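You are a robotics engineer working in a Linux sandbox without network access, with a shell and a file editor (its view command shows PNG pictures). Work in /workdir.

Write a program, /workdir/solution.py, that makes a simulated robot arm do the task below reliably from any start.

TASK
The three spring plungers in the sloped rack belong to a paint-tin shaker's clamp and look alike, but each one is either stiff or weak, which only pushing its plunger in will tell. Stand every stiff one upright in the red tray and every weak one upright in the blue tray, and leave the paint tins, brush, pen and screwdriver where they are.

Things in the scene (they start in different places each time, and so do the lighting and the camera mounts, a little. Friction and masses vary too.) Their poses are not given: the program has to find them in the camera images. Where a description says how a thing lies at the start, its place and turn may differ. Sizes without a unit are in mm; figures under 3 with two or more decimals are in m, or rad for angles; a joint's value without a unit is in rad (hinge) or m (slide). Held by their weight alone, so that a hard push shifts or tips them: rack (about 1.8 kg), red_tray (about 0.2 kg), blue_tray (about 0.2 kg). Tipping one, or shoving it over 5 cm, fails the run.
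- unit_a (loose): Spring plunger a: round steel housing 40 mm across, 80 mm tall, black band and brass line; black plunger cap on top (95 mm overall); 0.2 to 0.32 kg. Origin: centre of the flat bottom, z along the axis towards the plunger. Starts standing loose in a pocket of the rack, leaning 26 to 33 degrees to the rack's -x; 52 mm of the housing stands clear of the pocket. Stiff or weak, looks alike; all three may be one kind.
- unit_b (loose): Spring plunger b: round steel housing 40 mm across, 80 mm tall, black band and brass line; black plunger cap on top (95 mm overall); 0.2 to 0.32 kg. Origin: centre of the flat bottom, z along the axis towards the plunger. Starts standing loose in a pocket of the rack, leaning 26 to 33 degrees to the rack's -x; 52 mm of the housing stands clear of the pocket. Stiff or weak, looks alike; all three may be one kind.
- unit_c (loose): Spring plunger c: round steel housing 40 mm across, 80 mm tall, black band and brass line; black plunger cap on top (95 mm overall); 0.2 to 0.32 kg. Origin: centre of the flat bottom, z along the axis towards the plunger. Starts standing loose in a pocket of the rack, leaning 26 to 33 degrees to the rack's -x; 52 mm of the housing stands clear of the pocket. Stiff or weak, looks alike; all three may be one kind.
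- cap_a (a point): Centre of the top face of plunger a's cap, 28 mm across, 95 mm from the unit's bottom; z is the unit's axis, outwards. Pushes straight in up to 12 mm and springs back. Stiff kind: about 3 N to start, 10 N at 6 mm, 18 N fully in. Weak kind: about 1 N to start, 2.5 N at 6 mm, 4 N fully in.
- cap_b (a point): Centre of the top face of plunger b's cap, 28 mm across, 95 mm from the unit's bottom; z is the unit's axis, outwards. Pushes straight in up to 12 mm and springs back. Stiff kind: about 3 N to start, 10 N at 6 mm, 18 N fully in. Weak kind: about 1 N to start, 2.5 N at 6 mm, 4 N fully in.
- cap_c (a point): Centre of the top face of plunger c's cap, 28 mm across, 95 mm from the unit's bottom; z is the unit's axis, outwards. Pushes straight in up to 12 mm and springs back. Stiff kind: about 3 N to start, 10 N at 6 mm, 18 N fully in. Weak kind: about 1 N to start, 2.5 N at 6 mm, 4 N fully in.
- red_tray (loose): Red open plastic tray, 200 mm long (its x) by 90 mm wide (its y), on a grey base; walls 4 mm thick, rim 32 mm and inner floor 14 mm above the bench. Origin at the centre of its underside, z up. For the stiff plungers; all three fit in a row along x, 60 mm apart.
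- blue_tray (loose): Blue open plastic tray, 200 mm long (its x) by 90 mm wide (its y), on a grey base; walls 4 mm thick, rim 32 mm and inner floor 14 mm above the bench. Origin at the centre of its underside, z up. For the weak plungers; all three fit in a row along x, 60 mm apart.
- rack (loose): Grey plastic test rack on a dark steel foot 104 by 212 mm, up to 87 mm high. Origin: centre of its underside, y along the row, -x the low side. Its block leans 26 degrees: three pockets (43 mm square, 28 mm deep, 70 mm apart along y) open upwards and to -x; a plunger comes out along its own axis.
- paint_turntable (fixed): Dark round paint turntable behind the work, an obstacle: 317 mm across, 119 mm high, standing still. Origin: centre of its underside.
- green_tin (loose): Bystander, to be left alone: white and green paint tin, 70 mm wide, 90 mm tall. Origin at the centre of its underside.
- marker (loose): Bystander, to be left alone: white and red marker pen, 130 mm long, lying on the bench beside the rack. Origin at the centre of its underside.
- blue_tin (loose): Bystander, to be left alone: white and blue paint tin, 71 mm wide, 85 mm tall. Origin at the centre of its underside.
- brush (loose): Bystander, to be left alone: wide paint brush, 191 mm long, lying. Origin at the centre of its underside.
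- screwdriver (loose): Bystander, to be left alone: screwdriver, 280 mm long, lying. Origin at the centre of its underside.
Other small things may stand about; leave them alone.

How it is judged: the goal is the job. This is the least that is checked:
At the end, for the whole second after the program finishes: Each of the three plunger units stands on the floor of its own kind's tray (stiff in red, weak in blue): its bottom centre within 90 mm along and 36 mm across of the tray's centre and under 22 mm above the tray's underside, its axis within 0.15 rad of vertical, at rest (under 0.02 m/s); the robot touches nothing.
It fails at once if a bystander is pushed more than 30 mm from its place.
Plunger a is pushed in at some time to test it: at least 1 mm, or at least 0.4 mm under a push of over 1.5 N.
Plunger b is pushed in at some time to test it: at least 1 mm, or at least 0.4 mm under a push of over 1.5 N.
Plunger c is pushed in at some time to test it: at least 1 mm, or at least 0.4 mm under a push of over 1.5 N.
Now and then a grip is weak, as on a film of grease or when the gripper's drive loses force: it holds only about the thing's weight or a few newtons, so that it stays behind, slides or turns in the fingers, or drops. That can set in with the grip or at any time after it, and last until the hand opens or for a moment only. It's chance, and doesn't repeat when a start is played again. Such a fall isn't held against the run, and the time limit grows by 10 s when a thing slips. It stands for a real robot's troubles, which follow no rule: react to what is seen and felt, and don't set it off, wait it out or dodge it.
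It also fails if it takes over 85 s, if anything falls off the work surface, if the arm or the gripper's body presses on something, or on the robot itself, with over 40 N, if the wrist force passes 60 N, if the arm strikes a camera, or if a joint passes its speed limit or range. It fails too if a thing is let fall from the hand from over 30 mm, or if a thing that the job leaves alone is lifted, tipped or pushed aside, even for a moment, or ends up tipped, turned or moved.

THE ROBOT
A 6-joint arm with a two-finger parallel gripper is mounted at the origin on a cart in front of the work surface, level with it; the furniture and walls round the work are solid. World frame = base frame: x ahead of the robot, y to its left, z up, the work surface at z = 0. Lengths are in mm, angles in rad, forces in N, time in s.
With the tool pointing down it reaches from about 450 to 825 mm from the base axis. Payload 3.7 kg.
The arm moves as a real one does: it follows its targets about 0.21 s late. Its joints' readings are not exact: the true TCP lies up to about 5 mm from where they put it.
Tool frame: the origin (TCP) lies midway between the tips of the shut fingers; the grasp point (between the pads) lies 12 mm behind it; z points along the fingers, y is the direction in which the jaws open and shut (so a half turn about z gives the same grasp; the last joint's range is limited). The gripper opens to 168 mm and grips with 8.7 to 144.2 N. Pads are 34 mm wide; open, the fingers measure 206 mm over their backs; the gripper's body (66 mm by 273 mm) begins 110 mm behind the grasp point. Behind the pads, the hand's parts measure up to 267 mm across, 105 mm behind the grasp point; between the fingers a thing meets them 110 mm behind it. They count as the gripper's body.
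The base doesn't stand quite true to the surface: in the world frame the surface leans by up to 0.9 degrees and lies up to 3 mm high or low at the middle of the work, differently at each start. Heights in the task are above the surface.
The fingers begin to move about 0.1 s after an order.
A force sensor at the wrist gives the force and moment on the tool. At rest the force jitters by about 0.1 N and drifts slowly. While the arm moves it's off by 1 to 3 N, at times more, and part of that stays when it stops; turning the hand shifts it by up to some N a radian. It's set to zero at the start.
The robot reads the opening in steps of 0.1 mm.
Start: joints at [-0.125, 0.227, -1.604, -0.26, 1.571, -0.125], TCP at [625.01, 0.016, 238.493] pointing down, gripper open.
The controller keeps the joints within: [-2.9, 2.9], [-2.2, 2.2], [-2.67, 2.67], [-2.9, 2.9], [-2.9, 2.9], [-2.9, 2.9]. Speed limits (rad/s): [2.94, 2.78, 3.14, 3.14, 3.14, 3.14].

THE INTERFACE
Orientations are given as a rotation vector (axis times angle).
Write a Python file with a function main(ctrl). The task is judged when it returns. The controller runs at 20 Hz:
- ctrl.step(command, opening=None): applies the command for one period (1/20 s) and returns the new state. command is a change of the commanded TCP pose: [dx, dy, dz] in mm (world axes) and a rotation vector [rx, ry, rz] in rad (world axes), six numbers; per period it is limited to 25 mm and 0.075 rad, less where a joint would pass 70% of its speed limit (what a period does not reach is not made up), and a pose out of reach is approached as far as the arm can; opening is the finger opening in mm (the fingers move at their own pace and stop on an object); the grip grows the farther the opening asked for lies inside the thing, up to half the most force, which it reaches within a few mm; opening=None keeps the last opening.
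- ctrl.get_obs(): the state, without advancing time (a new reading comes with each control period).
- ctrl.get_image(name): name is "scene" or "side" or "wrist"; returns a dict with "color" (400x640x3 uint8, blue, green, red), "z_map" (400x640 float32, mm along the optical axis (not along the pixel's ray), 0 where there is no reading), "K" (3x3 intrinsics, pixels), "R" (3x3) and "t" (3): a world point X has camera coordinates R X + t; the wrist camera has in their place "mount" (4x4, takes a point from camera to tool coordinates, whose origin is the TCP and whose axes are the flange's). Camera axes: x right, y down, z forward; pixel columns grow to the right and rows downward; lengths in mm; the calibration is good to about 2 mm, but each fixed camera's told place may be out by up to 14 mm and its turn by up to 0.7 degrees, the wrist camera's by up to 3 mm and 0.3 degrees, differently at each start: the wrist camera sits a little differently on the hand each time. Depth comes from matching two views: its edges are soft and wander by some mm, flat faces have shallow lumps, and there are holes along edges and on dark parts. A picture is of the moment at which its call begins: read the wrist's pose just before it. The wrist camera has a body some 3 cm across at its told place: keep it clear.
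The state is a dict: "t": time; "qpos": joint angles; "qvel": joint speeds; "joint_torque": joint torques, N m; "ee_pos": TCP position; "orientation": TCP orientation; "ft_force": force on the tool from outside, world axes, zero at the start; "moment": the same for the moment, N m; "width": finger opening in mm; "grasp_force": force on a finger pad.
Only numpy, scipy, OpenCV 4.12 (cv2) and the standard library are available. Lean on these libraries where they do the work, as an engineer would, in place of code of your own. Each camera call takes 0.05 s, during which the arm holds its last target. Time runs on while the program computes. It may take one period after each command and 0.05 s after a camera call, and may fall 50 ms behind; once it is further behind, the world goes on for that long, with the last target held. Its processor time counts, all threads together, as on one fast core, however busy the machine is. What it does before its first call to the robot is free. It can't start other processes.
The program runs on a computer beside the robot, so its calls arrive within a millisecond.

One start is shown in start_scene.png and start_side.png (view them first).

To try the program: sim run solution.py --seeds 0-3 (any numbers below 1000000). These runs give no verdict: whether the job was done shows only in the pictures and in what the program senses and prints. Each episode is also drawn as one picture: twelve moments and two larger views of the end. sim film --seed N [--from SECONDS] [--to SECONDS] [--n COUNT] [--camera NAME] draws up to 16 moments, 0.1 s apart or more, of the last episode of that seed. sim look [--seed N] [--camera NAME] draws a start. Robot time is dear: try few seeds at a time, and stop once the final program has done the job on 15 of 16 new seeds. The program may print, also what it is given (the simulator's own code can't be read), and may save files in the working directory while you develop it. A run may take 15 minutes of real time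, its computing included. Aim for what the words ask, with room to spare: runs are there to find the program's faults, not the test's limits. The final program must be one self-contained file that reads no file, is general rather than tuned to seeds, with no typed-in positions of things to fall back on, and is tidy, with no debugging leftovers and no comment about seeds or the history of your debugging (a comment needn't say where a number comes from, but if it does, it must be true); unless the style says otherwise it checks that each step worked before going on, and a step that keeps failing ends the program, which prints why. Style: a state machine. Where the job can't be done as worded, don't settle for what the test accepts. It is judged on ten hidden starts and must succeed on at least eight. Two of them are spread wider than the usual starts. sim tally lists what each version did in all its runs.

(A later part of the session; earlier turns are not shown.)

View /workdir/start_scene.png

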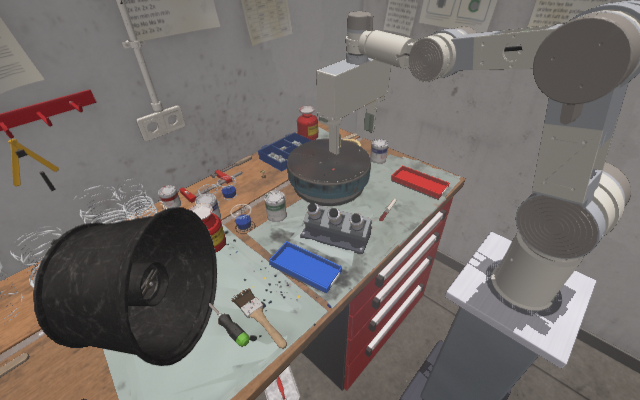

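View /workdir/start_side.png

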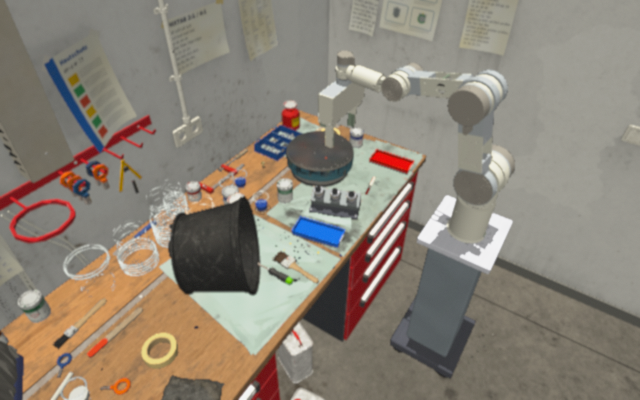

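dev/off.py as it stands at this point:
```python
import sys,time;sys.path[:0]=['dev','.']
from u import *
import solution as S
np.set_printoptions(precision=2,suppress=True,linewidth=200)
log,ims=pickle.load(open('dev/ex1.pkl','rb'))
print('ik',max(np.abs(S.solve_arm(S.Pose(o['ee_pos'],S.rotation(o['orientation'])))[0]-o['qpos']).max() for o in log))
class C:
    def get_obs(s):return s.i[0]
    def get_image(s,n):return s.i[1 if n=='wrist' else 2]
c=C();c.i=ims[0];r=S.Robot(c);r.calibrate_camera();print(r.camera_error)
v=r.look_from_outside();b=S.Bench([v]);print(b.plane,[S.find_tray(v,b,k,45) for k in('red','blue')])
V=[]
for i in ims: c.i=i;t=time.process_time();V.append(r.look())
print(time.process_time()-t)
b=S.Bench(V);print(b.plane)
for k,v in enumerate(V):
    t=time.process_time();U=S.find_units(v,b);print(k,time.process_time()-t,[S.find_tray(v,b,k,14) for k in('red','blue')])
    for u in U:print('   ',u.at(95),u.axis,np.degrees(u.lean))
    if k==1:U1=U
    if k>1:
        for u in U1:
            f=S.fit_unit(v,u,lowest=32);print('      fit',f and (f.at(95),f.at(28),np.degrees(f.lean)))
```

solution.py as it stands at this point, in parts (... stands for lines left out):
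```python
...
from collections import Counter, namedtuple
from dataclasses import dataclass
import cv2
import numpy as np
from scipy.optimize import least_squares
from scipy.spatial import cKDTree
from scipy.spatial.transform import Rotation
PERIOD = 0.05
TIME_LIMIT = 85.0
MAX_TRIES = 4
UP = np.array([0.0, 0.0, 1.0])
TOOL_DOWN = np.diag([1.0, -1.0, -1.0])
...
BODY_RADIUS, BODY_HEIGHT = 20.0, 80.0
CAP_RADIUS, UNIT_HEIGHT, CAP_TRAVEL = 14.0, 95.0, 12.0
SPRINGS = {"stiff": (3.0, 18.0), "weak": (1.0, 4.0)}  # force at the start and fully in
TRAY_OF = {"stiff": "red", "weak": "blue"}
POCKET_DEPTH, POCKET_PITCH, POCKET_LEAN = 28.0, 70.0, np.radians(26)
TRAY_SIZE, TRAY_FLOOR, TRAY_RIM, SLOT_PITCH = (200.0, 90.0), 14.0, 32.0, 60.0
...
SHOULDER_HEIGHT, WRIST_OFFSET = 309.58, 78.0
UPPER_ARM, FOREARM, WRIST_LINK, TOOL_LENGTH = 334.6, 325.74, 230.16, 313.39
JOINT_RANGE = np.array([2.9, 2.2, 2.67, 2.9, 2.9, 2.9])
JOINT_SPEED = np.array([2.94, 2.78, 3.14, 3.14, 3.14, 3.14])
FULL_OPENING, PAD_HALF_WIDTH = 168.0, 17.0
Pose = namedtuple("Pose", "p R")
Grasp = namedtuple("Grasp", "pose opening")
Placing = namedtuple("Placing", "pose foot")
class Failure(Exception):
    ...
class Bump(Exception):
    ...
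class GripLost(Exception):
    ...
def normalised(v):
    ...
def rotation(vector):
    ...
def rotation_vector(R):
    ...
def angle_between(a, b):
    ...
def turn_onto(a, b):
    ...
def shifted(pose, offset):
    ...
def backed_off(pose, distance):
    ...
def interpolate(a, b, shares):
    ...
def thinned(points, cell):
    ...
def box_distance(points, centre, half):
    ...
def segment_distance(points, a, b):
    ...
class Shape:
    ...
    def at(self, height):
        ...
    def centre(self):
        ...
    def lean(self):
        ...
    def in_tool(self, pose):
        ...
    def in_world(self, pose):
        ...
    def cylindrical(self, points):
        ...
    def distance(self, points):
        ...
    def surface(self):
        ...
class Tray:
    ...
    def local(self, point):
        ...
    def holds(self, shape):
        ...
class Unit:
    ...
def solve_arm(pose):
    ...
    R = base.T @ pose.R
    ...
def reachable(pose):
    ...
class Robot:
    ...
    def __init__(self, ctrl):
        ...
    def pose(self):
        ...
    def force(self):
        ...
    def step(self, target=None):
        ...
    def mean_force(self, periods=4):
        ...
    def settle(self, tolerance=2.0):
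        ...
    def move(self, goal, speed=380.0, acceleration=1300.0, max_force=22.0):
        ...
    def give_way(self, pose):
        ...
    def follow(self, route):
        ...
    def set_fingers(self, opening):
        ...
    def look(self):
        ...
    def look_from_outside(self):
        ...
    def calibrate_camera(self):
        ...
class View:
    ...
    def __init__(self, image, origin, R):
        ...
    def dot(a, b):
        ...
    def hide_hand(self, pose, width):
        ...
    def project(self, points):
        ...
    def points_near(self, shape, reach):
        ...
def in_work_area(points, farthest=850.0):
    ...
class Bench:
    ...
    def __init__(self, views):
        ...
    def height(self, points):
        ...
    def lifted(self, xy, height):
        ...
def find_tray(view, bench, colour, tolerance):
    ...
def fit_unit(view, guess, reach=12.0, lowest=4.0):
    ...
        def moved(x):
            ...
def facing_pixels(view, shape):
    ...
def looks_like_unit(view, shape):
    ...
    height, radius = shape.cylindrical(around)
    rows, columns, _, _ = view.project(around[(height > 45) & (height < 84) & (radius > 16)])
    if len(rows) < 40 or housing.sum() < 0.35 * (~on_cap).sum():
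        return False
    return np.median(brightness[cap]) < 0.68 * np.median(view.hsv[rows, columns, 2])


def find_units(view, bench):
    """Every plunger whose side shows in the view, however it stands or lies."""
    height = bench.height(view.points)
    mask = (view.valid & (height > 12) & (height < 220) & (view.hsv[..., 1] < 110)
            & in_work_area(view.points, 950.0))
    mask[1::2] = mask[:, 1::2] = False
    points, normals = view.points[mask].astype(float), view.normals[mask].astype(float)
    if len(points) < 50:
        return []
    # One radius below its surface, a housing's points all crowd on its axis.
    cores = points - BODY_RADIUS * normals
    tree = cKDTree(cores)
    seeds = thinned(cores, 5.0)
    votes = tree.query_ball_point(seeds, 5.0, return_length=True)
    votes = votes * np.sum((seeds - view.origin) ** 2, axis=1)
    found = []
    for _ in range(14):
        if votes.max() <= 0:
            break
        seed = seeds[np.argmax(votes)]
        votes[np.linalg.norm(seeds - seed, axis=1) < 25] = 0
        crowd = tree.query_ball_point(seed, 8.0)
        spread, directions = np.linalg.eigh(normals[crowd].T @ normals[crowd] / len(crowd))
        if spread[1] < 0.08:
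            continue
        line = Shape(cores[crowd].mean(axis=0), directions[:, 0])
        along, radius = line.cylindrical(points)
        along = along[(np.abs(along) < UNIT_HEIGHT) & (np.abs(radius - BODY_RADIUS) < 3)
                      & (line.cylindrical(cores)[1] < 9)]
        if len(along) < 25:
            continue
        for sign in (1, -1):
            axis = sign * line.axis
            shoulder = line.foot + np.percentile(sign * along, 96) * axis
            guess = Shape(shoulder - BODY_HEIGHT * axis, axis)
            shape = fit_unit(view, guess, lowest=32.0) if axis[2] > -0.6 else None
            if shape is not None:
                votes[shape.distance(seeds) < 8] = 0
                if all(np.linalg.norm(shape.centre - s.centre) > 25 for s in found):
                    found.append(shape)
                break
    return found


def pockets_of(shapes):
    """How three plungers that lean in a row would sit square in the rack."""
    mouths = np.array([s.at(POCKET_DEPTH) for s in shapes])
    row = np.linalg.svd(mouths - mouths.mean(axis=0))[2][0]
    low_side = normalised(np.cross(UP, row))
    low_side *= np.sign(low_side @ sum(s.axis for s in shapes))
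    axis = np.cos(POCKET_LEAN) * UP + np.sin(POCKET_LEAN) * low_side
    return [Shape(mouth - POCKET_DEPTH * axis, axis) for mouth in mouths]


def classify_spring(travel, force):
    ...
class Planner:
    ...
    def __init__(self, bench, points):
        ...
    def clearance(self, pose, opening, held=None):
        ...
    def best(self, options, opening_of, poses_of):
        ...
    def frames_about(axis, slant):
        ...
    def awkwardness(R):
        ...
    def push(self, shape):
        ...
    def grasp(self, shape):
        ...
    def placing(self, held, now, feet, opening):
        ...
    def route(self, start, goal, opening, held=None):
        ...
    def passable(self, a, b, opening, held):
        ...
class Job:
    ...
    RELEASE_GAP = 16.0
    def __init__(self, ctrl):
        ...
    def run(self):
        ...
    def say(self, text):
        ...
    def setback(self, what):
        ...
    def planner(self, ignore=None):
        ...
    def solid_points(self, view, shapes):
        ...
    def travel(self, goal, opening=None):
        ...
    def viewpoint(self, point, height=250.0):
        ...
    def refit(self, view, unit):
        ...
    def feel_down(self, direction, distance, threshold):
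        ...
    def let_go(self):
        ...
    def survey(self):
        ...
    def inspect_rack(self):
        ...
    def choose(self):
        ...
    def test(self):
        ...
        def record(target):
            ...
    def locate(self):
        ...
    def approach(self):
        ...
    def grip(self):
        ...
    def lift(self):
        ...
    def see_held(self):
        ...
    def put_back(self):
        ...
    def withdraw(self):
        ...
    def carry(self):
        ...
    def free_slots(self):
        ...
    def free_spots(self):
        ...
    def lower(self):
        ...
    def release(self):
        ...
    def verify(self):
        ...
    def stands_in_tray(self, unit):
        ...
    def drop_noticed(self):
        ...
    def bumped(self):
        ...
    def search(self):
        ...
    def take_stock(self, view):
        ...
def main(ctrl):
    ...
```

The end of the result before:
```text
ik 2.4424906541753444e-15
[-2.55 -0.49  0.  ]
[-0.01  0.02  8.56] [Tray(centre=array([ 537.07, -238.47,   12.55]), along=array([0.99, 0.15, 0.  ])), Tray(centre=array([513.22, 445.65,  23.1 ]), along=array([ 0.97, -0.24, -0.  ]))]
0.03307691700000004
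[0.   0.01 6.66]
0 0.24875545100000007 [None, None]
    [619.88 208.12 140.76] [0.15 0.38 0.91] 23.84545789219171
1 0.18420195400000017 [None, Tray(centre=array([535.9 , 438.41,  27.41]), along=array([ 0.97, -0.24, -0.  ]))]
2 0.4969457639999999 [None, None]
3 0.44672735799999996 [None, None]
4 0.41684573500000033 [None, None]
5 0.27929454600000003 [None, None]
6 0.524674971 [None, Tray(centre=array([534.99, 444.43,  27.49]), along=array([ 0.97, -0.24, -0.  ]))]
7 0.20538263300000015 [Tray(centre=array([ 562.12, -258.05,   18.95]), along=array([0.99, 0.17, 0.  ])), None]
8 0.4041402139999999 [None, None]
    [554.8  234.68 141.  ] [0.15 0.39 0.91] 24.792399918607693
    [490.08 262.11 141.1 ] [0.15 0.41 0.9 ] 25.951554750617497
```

```bash
cd /workdir; cat > dev/dbg.py <<'E'
def patch(S,np):
    orig=S.looks_like_unit
    def f(view,shape):
        e,b,c=S.facing_pixels(view,shape);a=np.abs(e)<3
        ar=view.points_near(shape,6.);h,r=shape.cylindrical(ar);R,C,_,_=view.project(ar[(h>45)&(h<84)&(r>16)])
        ok=orig(view,shape)
        print('        ?',ok,shape.at(95),shape.axis,'cap',(a&c).sum(),c.sum(),'hous',(a&~c).sum(),(~c).sum(),'empty',(e>5).sum(),'n',len(R),'V',np.median(b[a&c]) if (a&c).any() else 0,np.median(view.hsv[R,C,2]) if len(R) else 0)
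        return ok
    S.looks_like_unit=f
E
sed -i 's/^class C:/import dbg;dbg.patch(S,np)\nclass C:/' dev/off.py; OMP_NUM_THREADS=1 python3 dev/off.py | head -90
```

```text
ik 2.4424906541753444e-15
[-2.55 -0.49  0.  ]
[-0.01  0.02  8.56] [Tray(centre=array([ 537.07, -238.47,   12.55]), along=array([0.99, 0.15, 0.  ])), Tray(centre=array([513.22, 445.65,  23.1 ]), along=array([ 0.97, -0.24, -0.  ]))]
0.03545050100000002
[0.   0.01 6.66]
        ? False [640.68 208.15 133.33] [0.81 0.3  0.5 ] cap 9 77 hous 39 68 empty 89 n 983 V 46.0 102.0
        ? False [598.09 201.71 139.29] [-0.68  0.08  0.73] cap 10 76 hous 34 123 empty 145 n 988 V 44.0 100.0
        ? False [814.41 268.9   79.42] [1.   0.08 0.01] cap 0 30 hous 70 130 empty 73 n 1507 V 0 187.0
        ? False [723.65 273.47  79.44] [-0.98  0.19  0.01] cap 1 30 hous 72 130 empty 77 n 1789 V 200.0 186.0
        ? False [767.37 265.25 113.13] [-0.    0.02  1.  ] cap 8 75 hous 113 115 empty 57 n 2011 V 195.5 132.0
        ? True [619.88 208.12 140.76] [0.15 0.38 0.91] cap 62 68 hous 91 128 empty 7 n 925 V 44.0 106.0
        ? False [ 729.48 -306.81   99.96] [ 0.02 -0.05  1.  ] cap 4 75 hous 115 117 empty 61 n 1821 V 185.5 120.0
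        ? False [ 778.07 -331.1    66.06] [ 0.87 -0.49  0.  ] cap 0 29 hous 70 128 empty 75 n 1082 V 0 184.0
        ? False [ 688.55 -298.73   66.16] [-0.98  0.18  0.02] cap 1 28 hous 72 126 empty 67 n 1605 V 86.0 170.0
0 0.26938225799999993 [None, None]
    [619.88 208.12 140.76] [0.15 0.38 0.91] 23.84545789219171
        ? False [636.33 186.3  123.5 ] [ 0.8  -0.6   0.08] cap 0 26 hous 31 127 empty 107 n 860 V 0 43.0
        ? False [533.85 242.7  139.76] [-0.54  0.5   0.68] cap 3 72 hous 39 122 empty 136 n 805 V 27.0 78.0
        ? False [575.26 222.5  117.18] [ 0.95 -0.25 -0.17] cap 4 25 hous 29 121 empty 106 n 740 V 100.0 43.0
        ? False [535.32 243.2  140.18] [-0.5   0.51  0.69] cap 5 71 hous 38 119 empty 129 n 788 V 30.0 78.0
        ? False [509.35 251.37 108.81] [ 0.9  -0.13 -0.42] cap 1 29 hous 26 118 empty 113 n 656 V 79.0 78.0
        ? False [463.64 246.83 135.31] [-0.78 -0.29  0.55] cap 0 75 hous 26 120 empty 163 n 696 V 0 78.0
1 0.20391226000000007 [None, Tray(centre=array([535.9 , 438.41,  27.41]), along=array([ 0.97, -0.24, -0.  ]))]
        ? False [482.32 280.76 135.99] [-0.06  0.82  0.57] cap 3 67 hous 49 123 empty 122 n 741 V 28.0 78.0
        ? False [499.93 237.68 115.96] [ 0.65 -0.74 -0.21] cap 12 27 hous 16 65 empty 53 n 543 V 82.5 29.0
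        ? False [558.05 203.64 128.07] [ 0.36 -0.9   0.23] cap 3 30 hous 25 124 empty 121 n 745 V 84.0 28.0
        ? False [551.74 252.44 112.01] [ 0.12  0.92 -0.37] cap 3 32 hous 30 124 empty 121 n 769 V 79.0 29.0
        ? False [598.65 221.08 134.8 ] [-0.48  0.72  0.51] cap 7 76 hous 28 125 empty 158 n 725 V 39.0 42.0
        ? False [718.39 147.57 112.42] [0.94 0.34 0.1 ] cap 21 22 hous 105 127 empty 11 n 2257 V 66.0 61.0
        ? False [738.99 146.31 107.37] [ 0.98  0.18 -0.01] cap 0 0 hous 93 115 empty 15 n 1814 V 0 62.0
        ? False [627.16 112.78 107.23] [-0.93 -0.37 -0.01] cap 15 30 hous 108 121 empty 3 n 1960 V 40.0 58.0
        ? False [728.38 150.12 106.7 ] [ 0.95  0.31 -0.02] cap 8 9 hous 109 125 empty 7 n 2176 V 54.5 62.0
        ? False [607.53  90.25 111.32] [-0.82 -0.56  0.08] cap 29 30 hous 102 123 empty 6 n 1455 V 57.0 57.0
        ? False [720.05 150.46 107.76] [ 0.92  0.39 -0.  ] cap 15 21 hous 118 127 empty 4 n 2273 V 57.0 62.0
        ? False [600.7   81.22 110.86] [-0.77 -0.63  0.08] cap 26 26 hous 104 128 empty 7 n 1315 V 56.0 57.0
        ? False [495.41 308.28   9.79] [0.63 0.78 0.07] cap 47 77 hous 47 129 empty 20 n 720 V 104.0 79.0
        ? False [446.54 260.28  12.23] [-0.77 -0.62  0.12] cap 7 30 hous 54 130 empty 50 n 722 V 68.0 79.0
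        ? False [680.47 143.49 110.34] [0.79 0.6  0.07] cap 36 65 hous 108 128 empty 8 n 1855 V 60.5 58.0
        ? False [581.96  19.95 110.25] [-0.44 -0.89  0.09] cap 21 29 hous 80 127 empty 2 n 751 V 55.0 55.0
2 0.42622469400000007 [None, None]
        ? False [634.05 212.51 111.41] [ 0.81  0.44 -0.39] cap 2 28 hous 18 113 empty 117 n 1133 V 130.5 41.0
        ? False [598.4  190.84 141.31] [-0.52 -0.42  0.74] cap 2 74 hous 22 118 empty 166 n 1056 V 38.5 41.0
        ? False [564.58 210.31 118.78] [ 0.68 -0.72 -0.13] cap 13 29 hous 23 120 empty 108 n 915 V 83.0 28.0
        ? False [543.51 253.11 132.38] [-0.16  0.89  0.43] cap 4 70 hous 30 114 empty 143 n 1042 V 31.0 69.5
        ? False [479.44 249.68 147.46] [-0.17 -0.13  0.98] cap 4 30 hous 42 113 empty 90 n 1013 V 26.5 78.0
        ? False [702.48 148.88 107.68] [0.87 0.49 0.  ] cap 35 39 hous 115 125 empty 2 n 2920 V 56.0 60.0
        ? False [585.59  44.8  110.6 ] [-0.56 -0.83  0.08] cap 25 27 hous 97 128 empty 12 n 1105 V 56.0 57.0
        ? False [718.95 148.83 107.07] [ 0.93  0.36 -0.01] cap 1 1 hous 99 117 empty 6 n 2489 V 52.0 60.0
        ? False [615.08 102.28 106.55] [-0.89 -0.45 -0.02] cap 15 28 hous 97 109 empty 3 n 2385 V 51.0 58.0
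        ? False [709.13 149.56 106.45] [ 0.9   0.44 -0.03] cap 13 15 hous 107 125 empty 9 n 2797 V 55.0 60.0
        ? False [600.45  71.01 110.66] [-0.67 -0.74  0.07] cap 21 30 hous 105 128 empty 12 n 1717 V 57.0 58.0
        ? False [686.54 144.07 109.15] [0.83 0.56 0.04] cap 37 74 hous 115 129 empty 7 n 2855 V 63.0 59.0
        ? False [583.    26.97 110.4 ] [-0.4  -0.91  0.08] cap 23 27 hous 64 114 empty 14 n 939 V 55.0 56.0
3 0.4251110990000002 [None, None]
        ? False [637.69 204.68 113.87] [ 0.94  0.17 -0.31] cap 0 29 hous 23 121 empty 119 n 1136 V 0 41.0
        ? False [596.33 199.59 144.69] [-0.55 -0.    0.84] cap 5 71 hous 22 112 empty 142 n 1126 V 40.0 42.0
        ? False [552.33 203.23 131.27] [ 0.13 -0.92  0.37] cap 3 28 hous 23 93 empty 91 n 994 V 80.0 29.0
        ? False [560.62 248.18 109.42] [ 0.44  0.77 -0.46] cap 2 30 hous 25 97 empty 92 n 978 V 84.5 29.0
        ? False [717.53 149.81 105.44] [ 0.92  0.39 -0.05] cap 3 3 hous 97 118 empty 7 n 2513 V 44.0 59.0
        ? False [617.07 102.69 107.75] [-0.89 -0.46  0.  ] cap 17 27 hous 97 110 empty 5 n 2463 V 50.0 57.0
        ? False [481.57 275.59 143.03] [-0.06  0.65  0.76] cap 2 5 hous 51 115 empty 43 n 985 V 21.5 78.0
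        ? False [715.5  149.28 106.14] [ 0.92  0.39 -0.04] cap 5 5 hous 99 118 empty 6 n 2653 V 49.0 59.0
        ? False [607.13  88.1  111.53] [-0.8  -0.59  0.08] cap 30 30 hous 107 130 empty 5 n 2011 V 58.0 57.0
        ? False [691.48 146.28 108.26] [0.84 0.54 0.02] cap 44 76 hous 116 130 empty 7 n 2923 V 54.0 59.0
        ? False [583.63  31.13 110.51] [-0.46 -0.89  0.08] cap 22 27 hous 83 114 empty 10 n 968 V 54.5 55.5
        ? False [705.36 149.27 107.15] [ 0.88  0.47 -0.01] cap 16 20 hous 112 127 empty 6 n 2913 V 53.0 60.0
        ? False [585.47  46.54 110.1 ] [-0.58 -0.81  0.07] cap 19 28 hous 105 129 empty 16 n 1126 V 55.0 56.0
4 0.37417047599999975 [None, None]
        ? False [602.28 181.92 134.15] [-0.4  -0.77  0.5 ] cap 0 30 hous 20 112 empty 119 n 1172 V 0 40.0
        ? False [632.94 213.16 111.66] [ 0.78  0.49 -0.4 ] cap 2 27 hous 20 126 empty 125 n 1123 V 124.0 40.0
        ? False [718.59 149.05 106.4 ] [ 0.93  0.36 -0.04] cap 1 1 hous 97 118 empty 8 n 2528 V 44.0 57.0
        ? False [614.33 100.04 108.37] [-0.87 -0.49  0.02] cap 20 27 hous 92 113 empty 7 n 2380 V 55.0 56.0
        ? False [546.26 249.41 142.43] [-0.05  0.7   0.72] cap 0 0 hous 49 102 empty 40 n 759 V 0 80.0
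        ? False [688.02 144.62 110.19] [0.83 0.55 0.06] cap 45 75 hous 110 127 empty 7 n 2886 V 61.0 57.0
        ? False [583.69  29.9  110.65] [-0.44 -0.89  0.09] cap 21 27 hous 81 115 empty 9 n 1009 V 53.0 54.0
        ? False [711.69 148.65 106.82] [ 0.91  0.41 -0.02] cap 9 12 hous 111 125 empty 7 n 2887 V 46.0 58.0
        ? False [602.49  78.26 111.29] [-0.73 -0.68  0.08] cap 28 29 hous 109 130 empty 10 n 1890 V 55.5 56.0
5 0.2814217459999999 [None, None]
        ? False [646.32 693.65  22.43] [ 0.99 -0.16 -0.01] cap 18 30 hous 98 127 empty 3 n 1179 V 44.0 47.0
        ? False [576.11 701.21  31.66] [-0.97  0.07  0.23] cap 28 28 hous 66 127 empty 2 n 1156 V 52.5 47.0
        ? False [599.61 218.21 111.18] [-0.59  0.72 -0.36] cap 9 33 hous 28 131 empty 116 n 1096 V 113.0 40.0
        ? False [629.1  190.2  143.08] [ 0.5  -0.29  0.82] cap 6 73 hous 34 129 empty 150 n 1124 V 41.0 42.0
        ? False [717.85 150.62 105.15] [ 0.93  0.38 -0.02] cap 6 6 hous 98 108 empty 2 n 2633 V 43.0 56.0
        ? False [616.34 105.77 106.16] [-0.9  -0.44  0.  ] cap 16 21 hous 97 106 empty 3 n 2025 V 47.0 54.0
        ? False [642.22 698.27  24.88] [ 1.   -0.08  0.03] cap 12 30 hous 95 127 empty 9 n 1265 V 45.5 48.0
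        ? False [516.94 711.11  25.83] [-0.99  0.1   0.01] cap 10 30 hous 111 129 empty 23 n 1537 V 121.5 57.0
        ? False [661.63 691.02  21.14] [ 0.98 -0.17 -0.06] cap 17 30 hous 75 125 empty 17 n 897 V 43.0 45.0
        ? False [528.32 706.84  30.69] [-0.99  0.06  0.14] cap 30 30 hous 84 127 empty 2 n 1470 V 118.5 48.0
        ? False [708.13 151.01 105.78] [ 0.89  0.45 -0.01] cap 19 21 hous 88 97 empty 2 n 2740 V 55.0 58.0
        ? False [606.49  95.61 105.4 ] [-0.86 -0.5  -0.03] cap 17 17 hous 80 90 empty 0 n 1536 V 48.0 51.0
```

```bash
cd /workdir; python3 - <<'E'
s=open('solution.py').read()
a=s.index('def find_units');b=s.index('def pockets_of')
s=s[:a]+'''def stands_out(view, shape):
    """Whether there is free space on both sides of the shape, unlike beside a rounded edge."""
    beside = normalised(np.cross(shape.axis, shape.centre - view.origin)) * (BODY_RADIUS + 8.0)
    line = shape.at(np.arange(45.0, UNIT_HEIGHT, 4.0)[:, None])
    for side in (beside, -beside):
        rows, columns, depth, _ = view.project(line + side)
        measured = view.depth[rows, columns]
        if np.mean((measured > 0) & (measured < depth - 6.0) & ~view.hand[rows, columns]) > 0.6:
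            return False
    return True


def housing_axis(points, normals, seed):
    """The line through seed round which most points lie as on a housing, and their places on it."""
    count = 300
    z = np.linspace(0, 1, count, endpoint=False)
    turn = np.pi * (3 - np.sqrt(5)) * np.arange(count)
    axes = np.c_[np.sqrt(1 - z * z) * np.cos(turn), np.sqrt(1 - z * z) * np.sin(turn), z]
    offsets = points - seed
    along = offsets @ axes.T
    radius = np.sqrt(np.maximum(np.sum(offsets ** 2, axis=1)[:, None] - along ** 2, 1e-6))
    outward = (np.sum(offsets * normals, axis=1)[:, None] - along * (normals @ axes.T)) / radius
    on_housing = (np.abs(radius - BODY_RADIUS) < 2.5) & (outward > 0.9)
    best = np.argmax(on_housing.sum(axis=0))
    return axes[best], along[on_housing[:, best], best]


def find_units(view, bench):
    """Every plunger whose side shows in the view, however it stands or lies."""
    height = bench.height(view.points)
    mask = (view.valid & (height > 12) & (height < 220) & (view.hsv[..., 1] < 110)
            & in_work_area(view.points, 950.0))
    mask[1::2] = mask[:, 1::2] = False
    points, normals = view.points[mask].astype(float), view.normals[mask].astype(float)
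    if len(points) < 50:
        return []
    # One radius below its surface, a housing's points all crowd on its axis.
    cores = points - BODY_RADIUS * normals
    tree = cKDTree(cores)
    seeds = thinned(cores, 5.0)
    votes = tree.query_ball_point(seeds, 5.0, return_length=True)
    votes = votes * np.sum((seeds - view.origin) ** 2, axis=1)
    found = []
    for _ in range(30):
        if votes.max() <= 0:
            break
        seed = seeds[np.argmax(votes)]
        votes[np.linalg.norm(seeds - seed, axis=1) < 20] = 0
        seed = cores[tree.query_ball_point(seed, 6.0)].mean(axis=0)
        near = np.linalg.norm(points - seed, axis=1) < BODY_HEIGHT
        line, along = housing_axis(points[near], normals[near], seed)
        if len(along) < 25:
            continue
        for sign in (1, -1):
            axis = sign * line
            shoulder = seed + np.percentile(sign * along, 96) * axis
            guess = Shape(shoulder - BODY_HEIGHT * axis, axis)
            if axis[2] < -0.6 or not stands_out(view, guess):
                continue
            shape = fit_unit(view, guess, lowest=32.0)
            if shape is not None and stands_out(view, shape):
                votes[shape.distance(seeds) < 8] = 0
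                if all(np.linalg.norm(shape.centre - s.centre) > 25 for s in found):
                    found.append(shape)
                break
    return found


'''+s[b:]
open('solution.py','w').write(s)
E
OMP_NUM_THREADS=1 python3 dev/off.py | grep -v '? False'
```

```text
ik 2.4424906541753444e-15
[-2.55 -0.49  0.  ]
[-0.01  0.02  8.56] [Tray(centre=array([ 537.07, -238.47,   12.55]), along=array([0.99, 0.15, 0.  ])), Tray(centre=array([513.22, 445.65,  23.1 ]), along=array([ 0.97, -0.24, -0.  ]))]
0.03576732100000002
[0.   0.01 6.66]
        ? True [619.68 208.22 140.83] [0.14 0.38 0.91] cap 62 67 hous 92 126 empty 6 n 925 V 43.5 106.0
0 0.836455363 [None, None]
    [619.68 208.22 140.83] [0.14 0.38 0.91] 23.807029093457253
        ? True [489.62 263.02 139.87] [0.16 0.38 0.91] cap 42 45 hous 82 103 empty 1 n 534 V 40.0 87.0
1 0.6480455440000001 [None, Tray(centre=array([535.9 , 438.41,  27.41]), along=array([ 0.97, -0.24, -0.  ]))]
    [489.62 263.02 139.87] [0.16 0.38 0.91] 24.704780300562717
        ? True [488.3  263.71 138.48] [0.14 0.43 0.89] cap 51 57 hous 74 98 empty 4 n 541 V 27.0 79.0
2 0.8426496600000002 [None, None]
    [488.3  263.71 138.48] [0.14 0.43 0.89] 26.551429978116037
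        ? True [488.23 263.65 138.54] [0.13 0.42 0.9 ] cap 49 54 hous 76 99 empty 4 n 543 V 27.0 79.0
      fit (array([488.23, 263.65, 138.54]), array([479.19, 235.26,  78.53]), np.float64(26.400436870651525))
        ? True [488.73 262.11 139.57] [0.15 0.36 0.92] cap 39 41 hous 78 92 empty 0 n 791 V 26.0 79.0
3 0.8772552040000003 [None, None]
    [488.73 262.11 139.57] [0.15 0.36 0.92] 23.12445521250143
        ? True [488.8  262.37 139.32] [0.15 0.37 0.92] cap 42 44 hous 78 92 empty 0 n 788 V 27.0 79.0
      fit (array([488.8 , 262.37, 139.32]), array([478.6 , 237.57,  77.92]), np.float64(23.588116349976364))
        ? True [488.87 263.44 139.21] [0.16 0.4  0.9 ] cap 39 41 hous 83 99 empty 0 n 762 V 26.0 79.0
4 0.7704167909999997 [None, None]
    [488.87 263.44 139.21] [0.16 0.4  0.9 ] 25.487806435854818
        ? True [488.95 263.44 139.2 ] [0.16 0.4  0.9 ] cap 37 39 hous 83 100 empty 0 n 761 V 26.0 79.0
      fit (array([488.95, 263.44, 139.2 ]), array([477.99, 236.59,  78.8 ]), np.float64(25.64427255761193))
5 0.6954480209999998 [None, None]
      fit None
6 0.878647483 [None, Tray(centre=array([534.99, 444.43,  27.49]), along=array([ 0.97, -0.24, -0.  ]))]
      fit None
7 0.9110240019999996 [Tray(centre=array([ 562.12, -258.05,   18.95]), along=array([0.99, 0.17, 0.  ])), None]
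      fit None
        ? True [555.39 234.36 140.92] [0.18 0.38 0.91] cap 54 63 hous 86 126 empty 10 n 1295 V 37.0 90.0
        ? True [490.4  262.36 141.3 ] [0.15 0.41 0.9 ] cap 49 58 hous 87 126 empty 11 n 1178 V 35.0 89.0
8 0.9878505879999997 [None, None]
    [555.39 234.36 140.92] [0.18 0.38 0.91] 25.008681642886142
    [490.4  262.36 141.3 ] [0.15 0.41 0.9 ] 26.011836941687836
        ? True [490.49 262.62 141.09] [0.16 0.41 0.9 ] cap 49 61 hous 85 125 empty 13 n 1182 V 36.0 89.0
      fit (array([490.49, 262.62, 141.09]), array([480.06, 234.84,  81.02]), np.float64(26.290006219374277))
```

```bash
cd /workdir; python3 - <<'E'
s=open('solution.py').read()
a=s.index('def housing_axis');b=s.index('def pockets_of')
s=s[:a]+'''def dark_spots(view, bench):
    """Centres of dark things of a cap's size above the bench, the most distinct first."""
    height = bench.height(view.points)
    above = (height > 6) & (height < 240) & in_work_area(view.points, 950.0) & ~view.hand
    above = cv2.morphologyEx(above.astype(np.uint8), cv2.MORPH_CLOSE, np.ones((5, 5))) > 0
    value = cv2.medianBlur(view.hsv[..., 2], 3)
    spots = []
    for level in np.geomspace(20, 100, 10):
        _, labels, stats, centres = cv2.connectedComponentsWithStats(
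            (above & (value < level)).astype(np.uint8), connectivity=4)
        for label in np.flatnonzero((stats[:, 4] > 60) & (stats[:, 2:4].max(axis=1) < 70)):
            x, y, w, h, area = stats[label]
            depths = view.depth[y:y + h, x:x + w][labels[y:y + h, x:x + w] == label]
            depth = np.median(depths)
            scale = depth / view.K[0, 0]
            if 200 < area * scale ** 2 < 1200 and max(w, h) * scale < 48 and area > 0.4 * w * h:
                ray = view.R @ np.linalg.solve(view.K, np.r_[centres[label], 1.0])
                spots.append(view.origin + depth * ray + 7.0 * normalised(ray))
    spots, distinct = np.array(spots).reshape(-1, 3), []
    while len(spots):
        together = np.linalg.norm(spots[:, None] - spots, axis=2) < 10
        group = together[np.argmax(together.sum(axis=1))]
        distinct.append(np.median(spots[group], axis=0))
        spots = spots[~group]
    return distinct


def guess_from_cap(view, cap):
    """The shape with its cap's middle at this point whose housing meets most depth points."""
    z = np.linspace(-0.6, 1, 700)
    turn = np.pi * (3 - np.sqrt(5)) * np.arange(len(z))
    axes = np.c_[np.sqrt(1 - z * z) * np.cos(turn), np.sqrt(1 - z * z) * np.sin(turn), z]
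    cap_middle = (BODY_HEIGHT + UNIT_HEIGHT) / 2
    offsets = view.points_near(Shape(cap - cap_middle * UP, UP), 45.0) - cap
    offsets = offsets[np.linalg.norm(offsets, axis=1) < 62]
    offsets = offsets[::len(offsets) // 600 + 1]
    along = offsets @ axes.T
    radius = np.sqrt(np.maximum(np.sum(offsets ** 2, axis=1)[:, None] - along ** 2, 0))
    depth = -np.maximum(radius - BODY_RADIUS, along + cap_middle - BODY_HEIGHT)
    score = np.sum(np.abs(depth) < 3, axis=0) - np.sum(depth > 6, axis=0)
    # A housing cannot be where the camera sees through to something behind.
    rows, columns, expected, _ = view.project(np.vstack([cap - d * axes for d in (20, 35, 50)]))
    through = (view.depth[rows, columns] > expected).reshape(3, -1).any(axis=0)
    axis = axes[np.argmax(np.where(through, -np.inf, score))]
    return Shape(cap - cap_middle * axis, axis)


def find_units(view, bench):
    """Every plunger whose cap shows in the view, however it stands or lies."""
    found = []
    for cap in dark_spots(view, bench)[:12]:
        if all(shape.distance(cap[None])[0] > 5 for shape in found):
            shape = fit_unit(view, guess_from_cap(view, cap), lowest=32.0)
            if shape is not None and stands_out(view, shape):
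                found.append(shape)
    return found


'''+s[b:]
open('solution.py','w').write(s)
E
OMP_NUM_THREADS=1 python3 dev/off.py | grep -v '? True'
```

```text
ik 2.4424906541753444e-15
[-2.55 -0.49  0.  ]
[-0.01  0.02  8.56] [Tray(centre=array([ 537.07, -238.47,   12.55]), along=array([0.99, 0.15, 0.  ])), Tray(centre=array([513.22, 445.65,  23.1 ]), along=array([ 0.97, -0.24, -0.  ]))]
0.02719266099999995
[0.   0.01 6.66]
0 0.1043706980000001 [None, None]
    [619.52 208.59 141.12] [0.13 0.38 0.91] 23.932928844633327
    [556.89 237.29 126.17] [ 0.26  0.92 -0.29] 106.71184051865815
        ? False [357.43 344.75   4.82] [-0.98  0.08  0.17] cap 22 30 hous 74 128 empty 0 n 626 V 130.5 75.0
1 0.177472458 [None, Tray(centre=array([535.9 , 438.41,  27.41]), along=array([ 0.97, -0.24, -0.  ]))]
    [489.4  262.96 139.94] [0.16 0.38 0.91] 24.437548034638926
    [553.78 235.99 139.82] [0.14 0.4  0.91] 24.918682461351246
    [618.91 209.22 139.21] [0.18 0.4  0.9 ] 26.017999203548236
2 0.13767968499999994 [None, None]
    [488.23 263.65 138.54] [0.13 0.42 0.9 ] 26.40081754603409
    [552.35 235.82 139.06] [0.08 0.39 0.92] 23.517399037848808
    [616.96 209.25 138.91] [0.09 0.41 0.91] 24.666241876944333
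      fit (array([488.29, 264.18, 138.14]), array([479.15, 234.9 ,  78.57]), np.float64(27.239306679340146))
      fit (array([552.35, 235.81, 139.07]), array([546.78, 209.69,  77.62]), np.float64(23.499527626475093))
      fit (array([617.86, 208.49, 139.05]), array([609.22, 183.39,  77.53]), np.float64(23.335047312544752))
3 0.171443032 [None, None]
    [488.73 262.1  139.57] [0.15 0.36 0.92] 23.098611863075618
    [552.21 236.05 139.  ] [0.1  0.41 0.91] 24.810178062832144
    [616.94 208.8  139.14] [0.07 0.39 0.92] 23.391276177920865
      fit (array([488.73, 262.11, 139.57]), array([478.7 , 237.79,  77.95]), np.float64(23.120379555121055))
      fit (array([552.21, 235.81, 139.09]), array([545.64, 209.22,  77.94]), np.float64(24.134659734394518))
      fit (array([617.11, 209.2 , 138.91]), array([611.8 , 181.84,  77.98]), np.float64(24.574717751560716))
4 0.15476475300000003 [None, None]
    [488.87 263.43 139.2 ] [0.16 0.4  0.9 ] 25.479085793501614
    [552.95 236.48 138.71] [0.14 0.46 0.88] 28.712811753497537
    [616.78 208.63 139.22] [0.07 0.39 0.92] 23.292697159639207
      fit (array([488.79, 263.22, 139.53]), array([477.92, 236.88,  78.89]), np.float64(25.171351890236025))
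      fit (array([552.97, 236.51, 138.68]), array([543.36, 205.62,  80.01]), np.float64(28.87284081662565))
      fit (array([617.06, 208.67, 139.18]), array([611.87, 182.44,  77.74]), np.float64(23.5233657688346))
5 0.0824404529999998 [None, None]
    [616.77 208.86 139.05] [0.07 0.38 0.92] 22.597809165946696
      fit None
      fit (array([552.53, 237.16, 140.73]), array([543.53, 209.81,  80.23]), np.float64(25.45116116974774))
      fit (array([617.12, 208.76, 139.05]), array([611.54, 183.57,  77.21]), np.float64(22.645200490512103))
        ? False [696.75 148.63 106.31] [ 0.86  0.51 -0.  ] cap 28 30 hous 83 93 empty 3 n 2662 V 52.5 58.0
        ? False [616.42 109.07 104.73] [-0.92 -0.38 -0.03] cap 18 27 hous 100 107 empty 4 n 2035 V 48.0 56.0
6 0.22445125899999985 [None, Tray(centre=array([534.99, 444.43,  27.49]), along=array([ 0.97, -0.24, -0.  ]))]
    [553.22 235.18 138.36] [0.2  0.32 0.93] 21.751170800303957
    [618.44 208.08 137.84] [0.25 0.36 0.9 ] 26.255029981749637
      fit None
      fit (array([553.  , 235.61, 138.22]), array([540.31, 213.22,  76.36]), np.float64(22.593723055297847))
      fit (array([618.14, 208.02, 137.9 ]), array([602.55, 184.21,  77.25]), np.float64(25.139615565696854))
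        ? False [ 621.27 -100.4   105.69] [-0.89  0.46 -0.03] cap 11 30 hous 105 128 empty 12 n 2184 V 48.0 56.0
7 0.07774872900000007 [Tray(centre=array([ 562.12, -258.05,   18.95]), along=array([0.99, 0.17, 0.  ])), None]
      fit None
      fit None
      fit None
8 0.11328649400000002 [None, None]
    [555.39 234.36 140.92] [0.18 0.38 0.91] 25.002357644726718
    [490.52 262.57 141.08] [0.16 0.41 0.9 ] 26.256936197592328
      fit (array([490.54, 262.17, 141.29]), array([479.98, 235.  ,  80.96]), np.float64(25.786235642689924))
      fit (array([554.87, 234.68, 140.97]), array([544.21, 208.41,  80.26]), np.float64(25.030793864257856))
        ? False [620.7  211.33 137.76] [0.18 0.47 0.86] cap 0 0 hous 36 62 empty 0 n 217 V 0 88.0
      fit None
```

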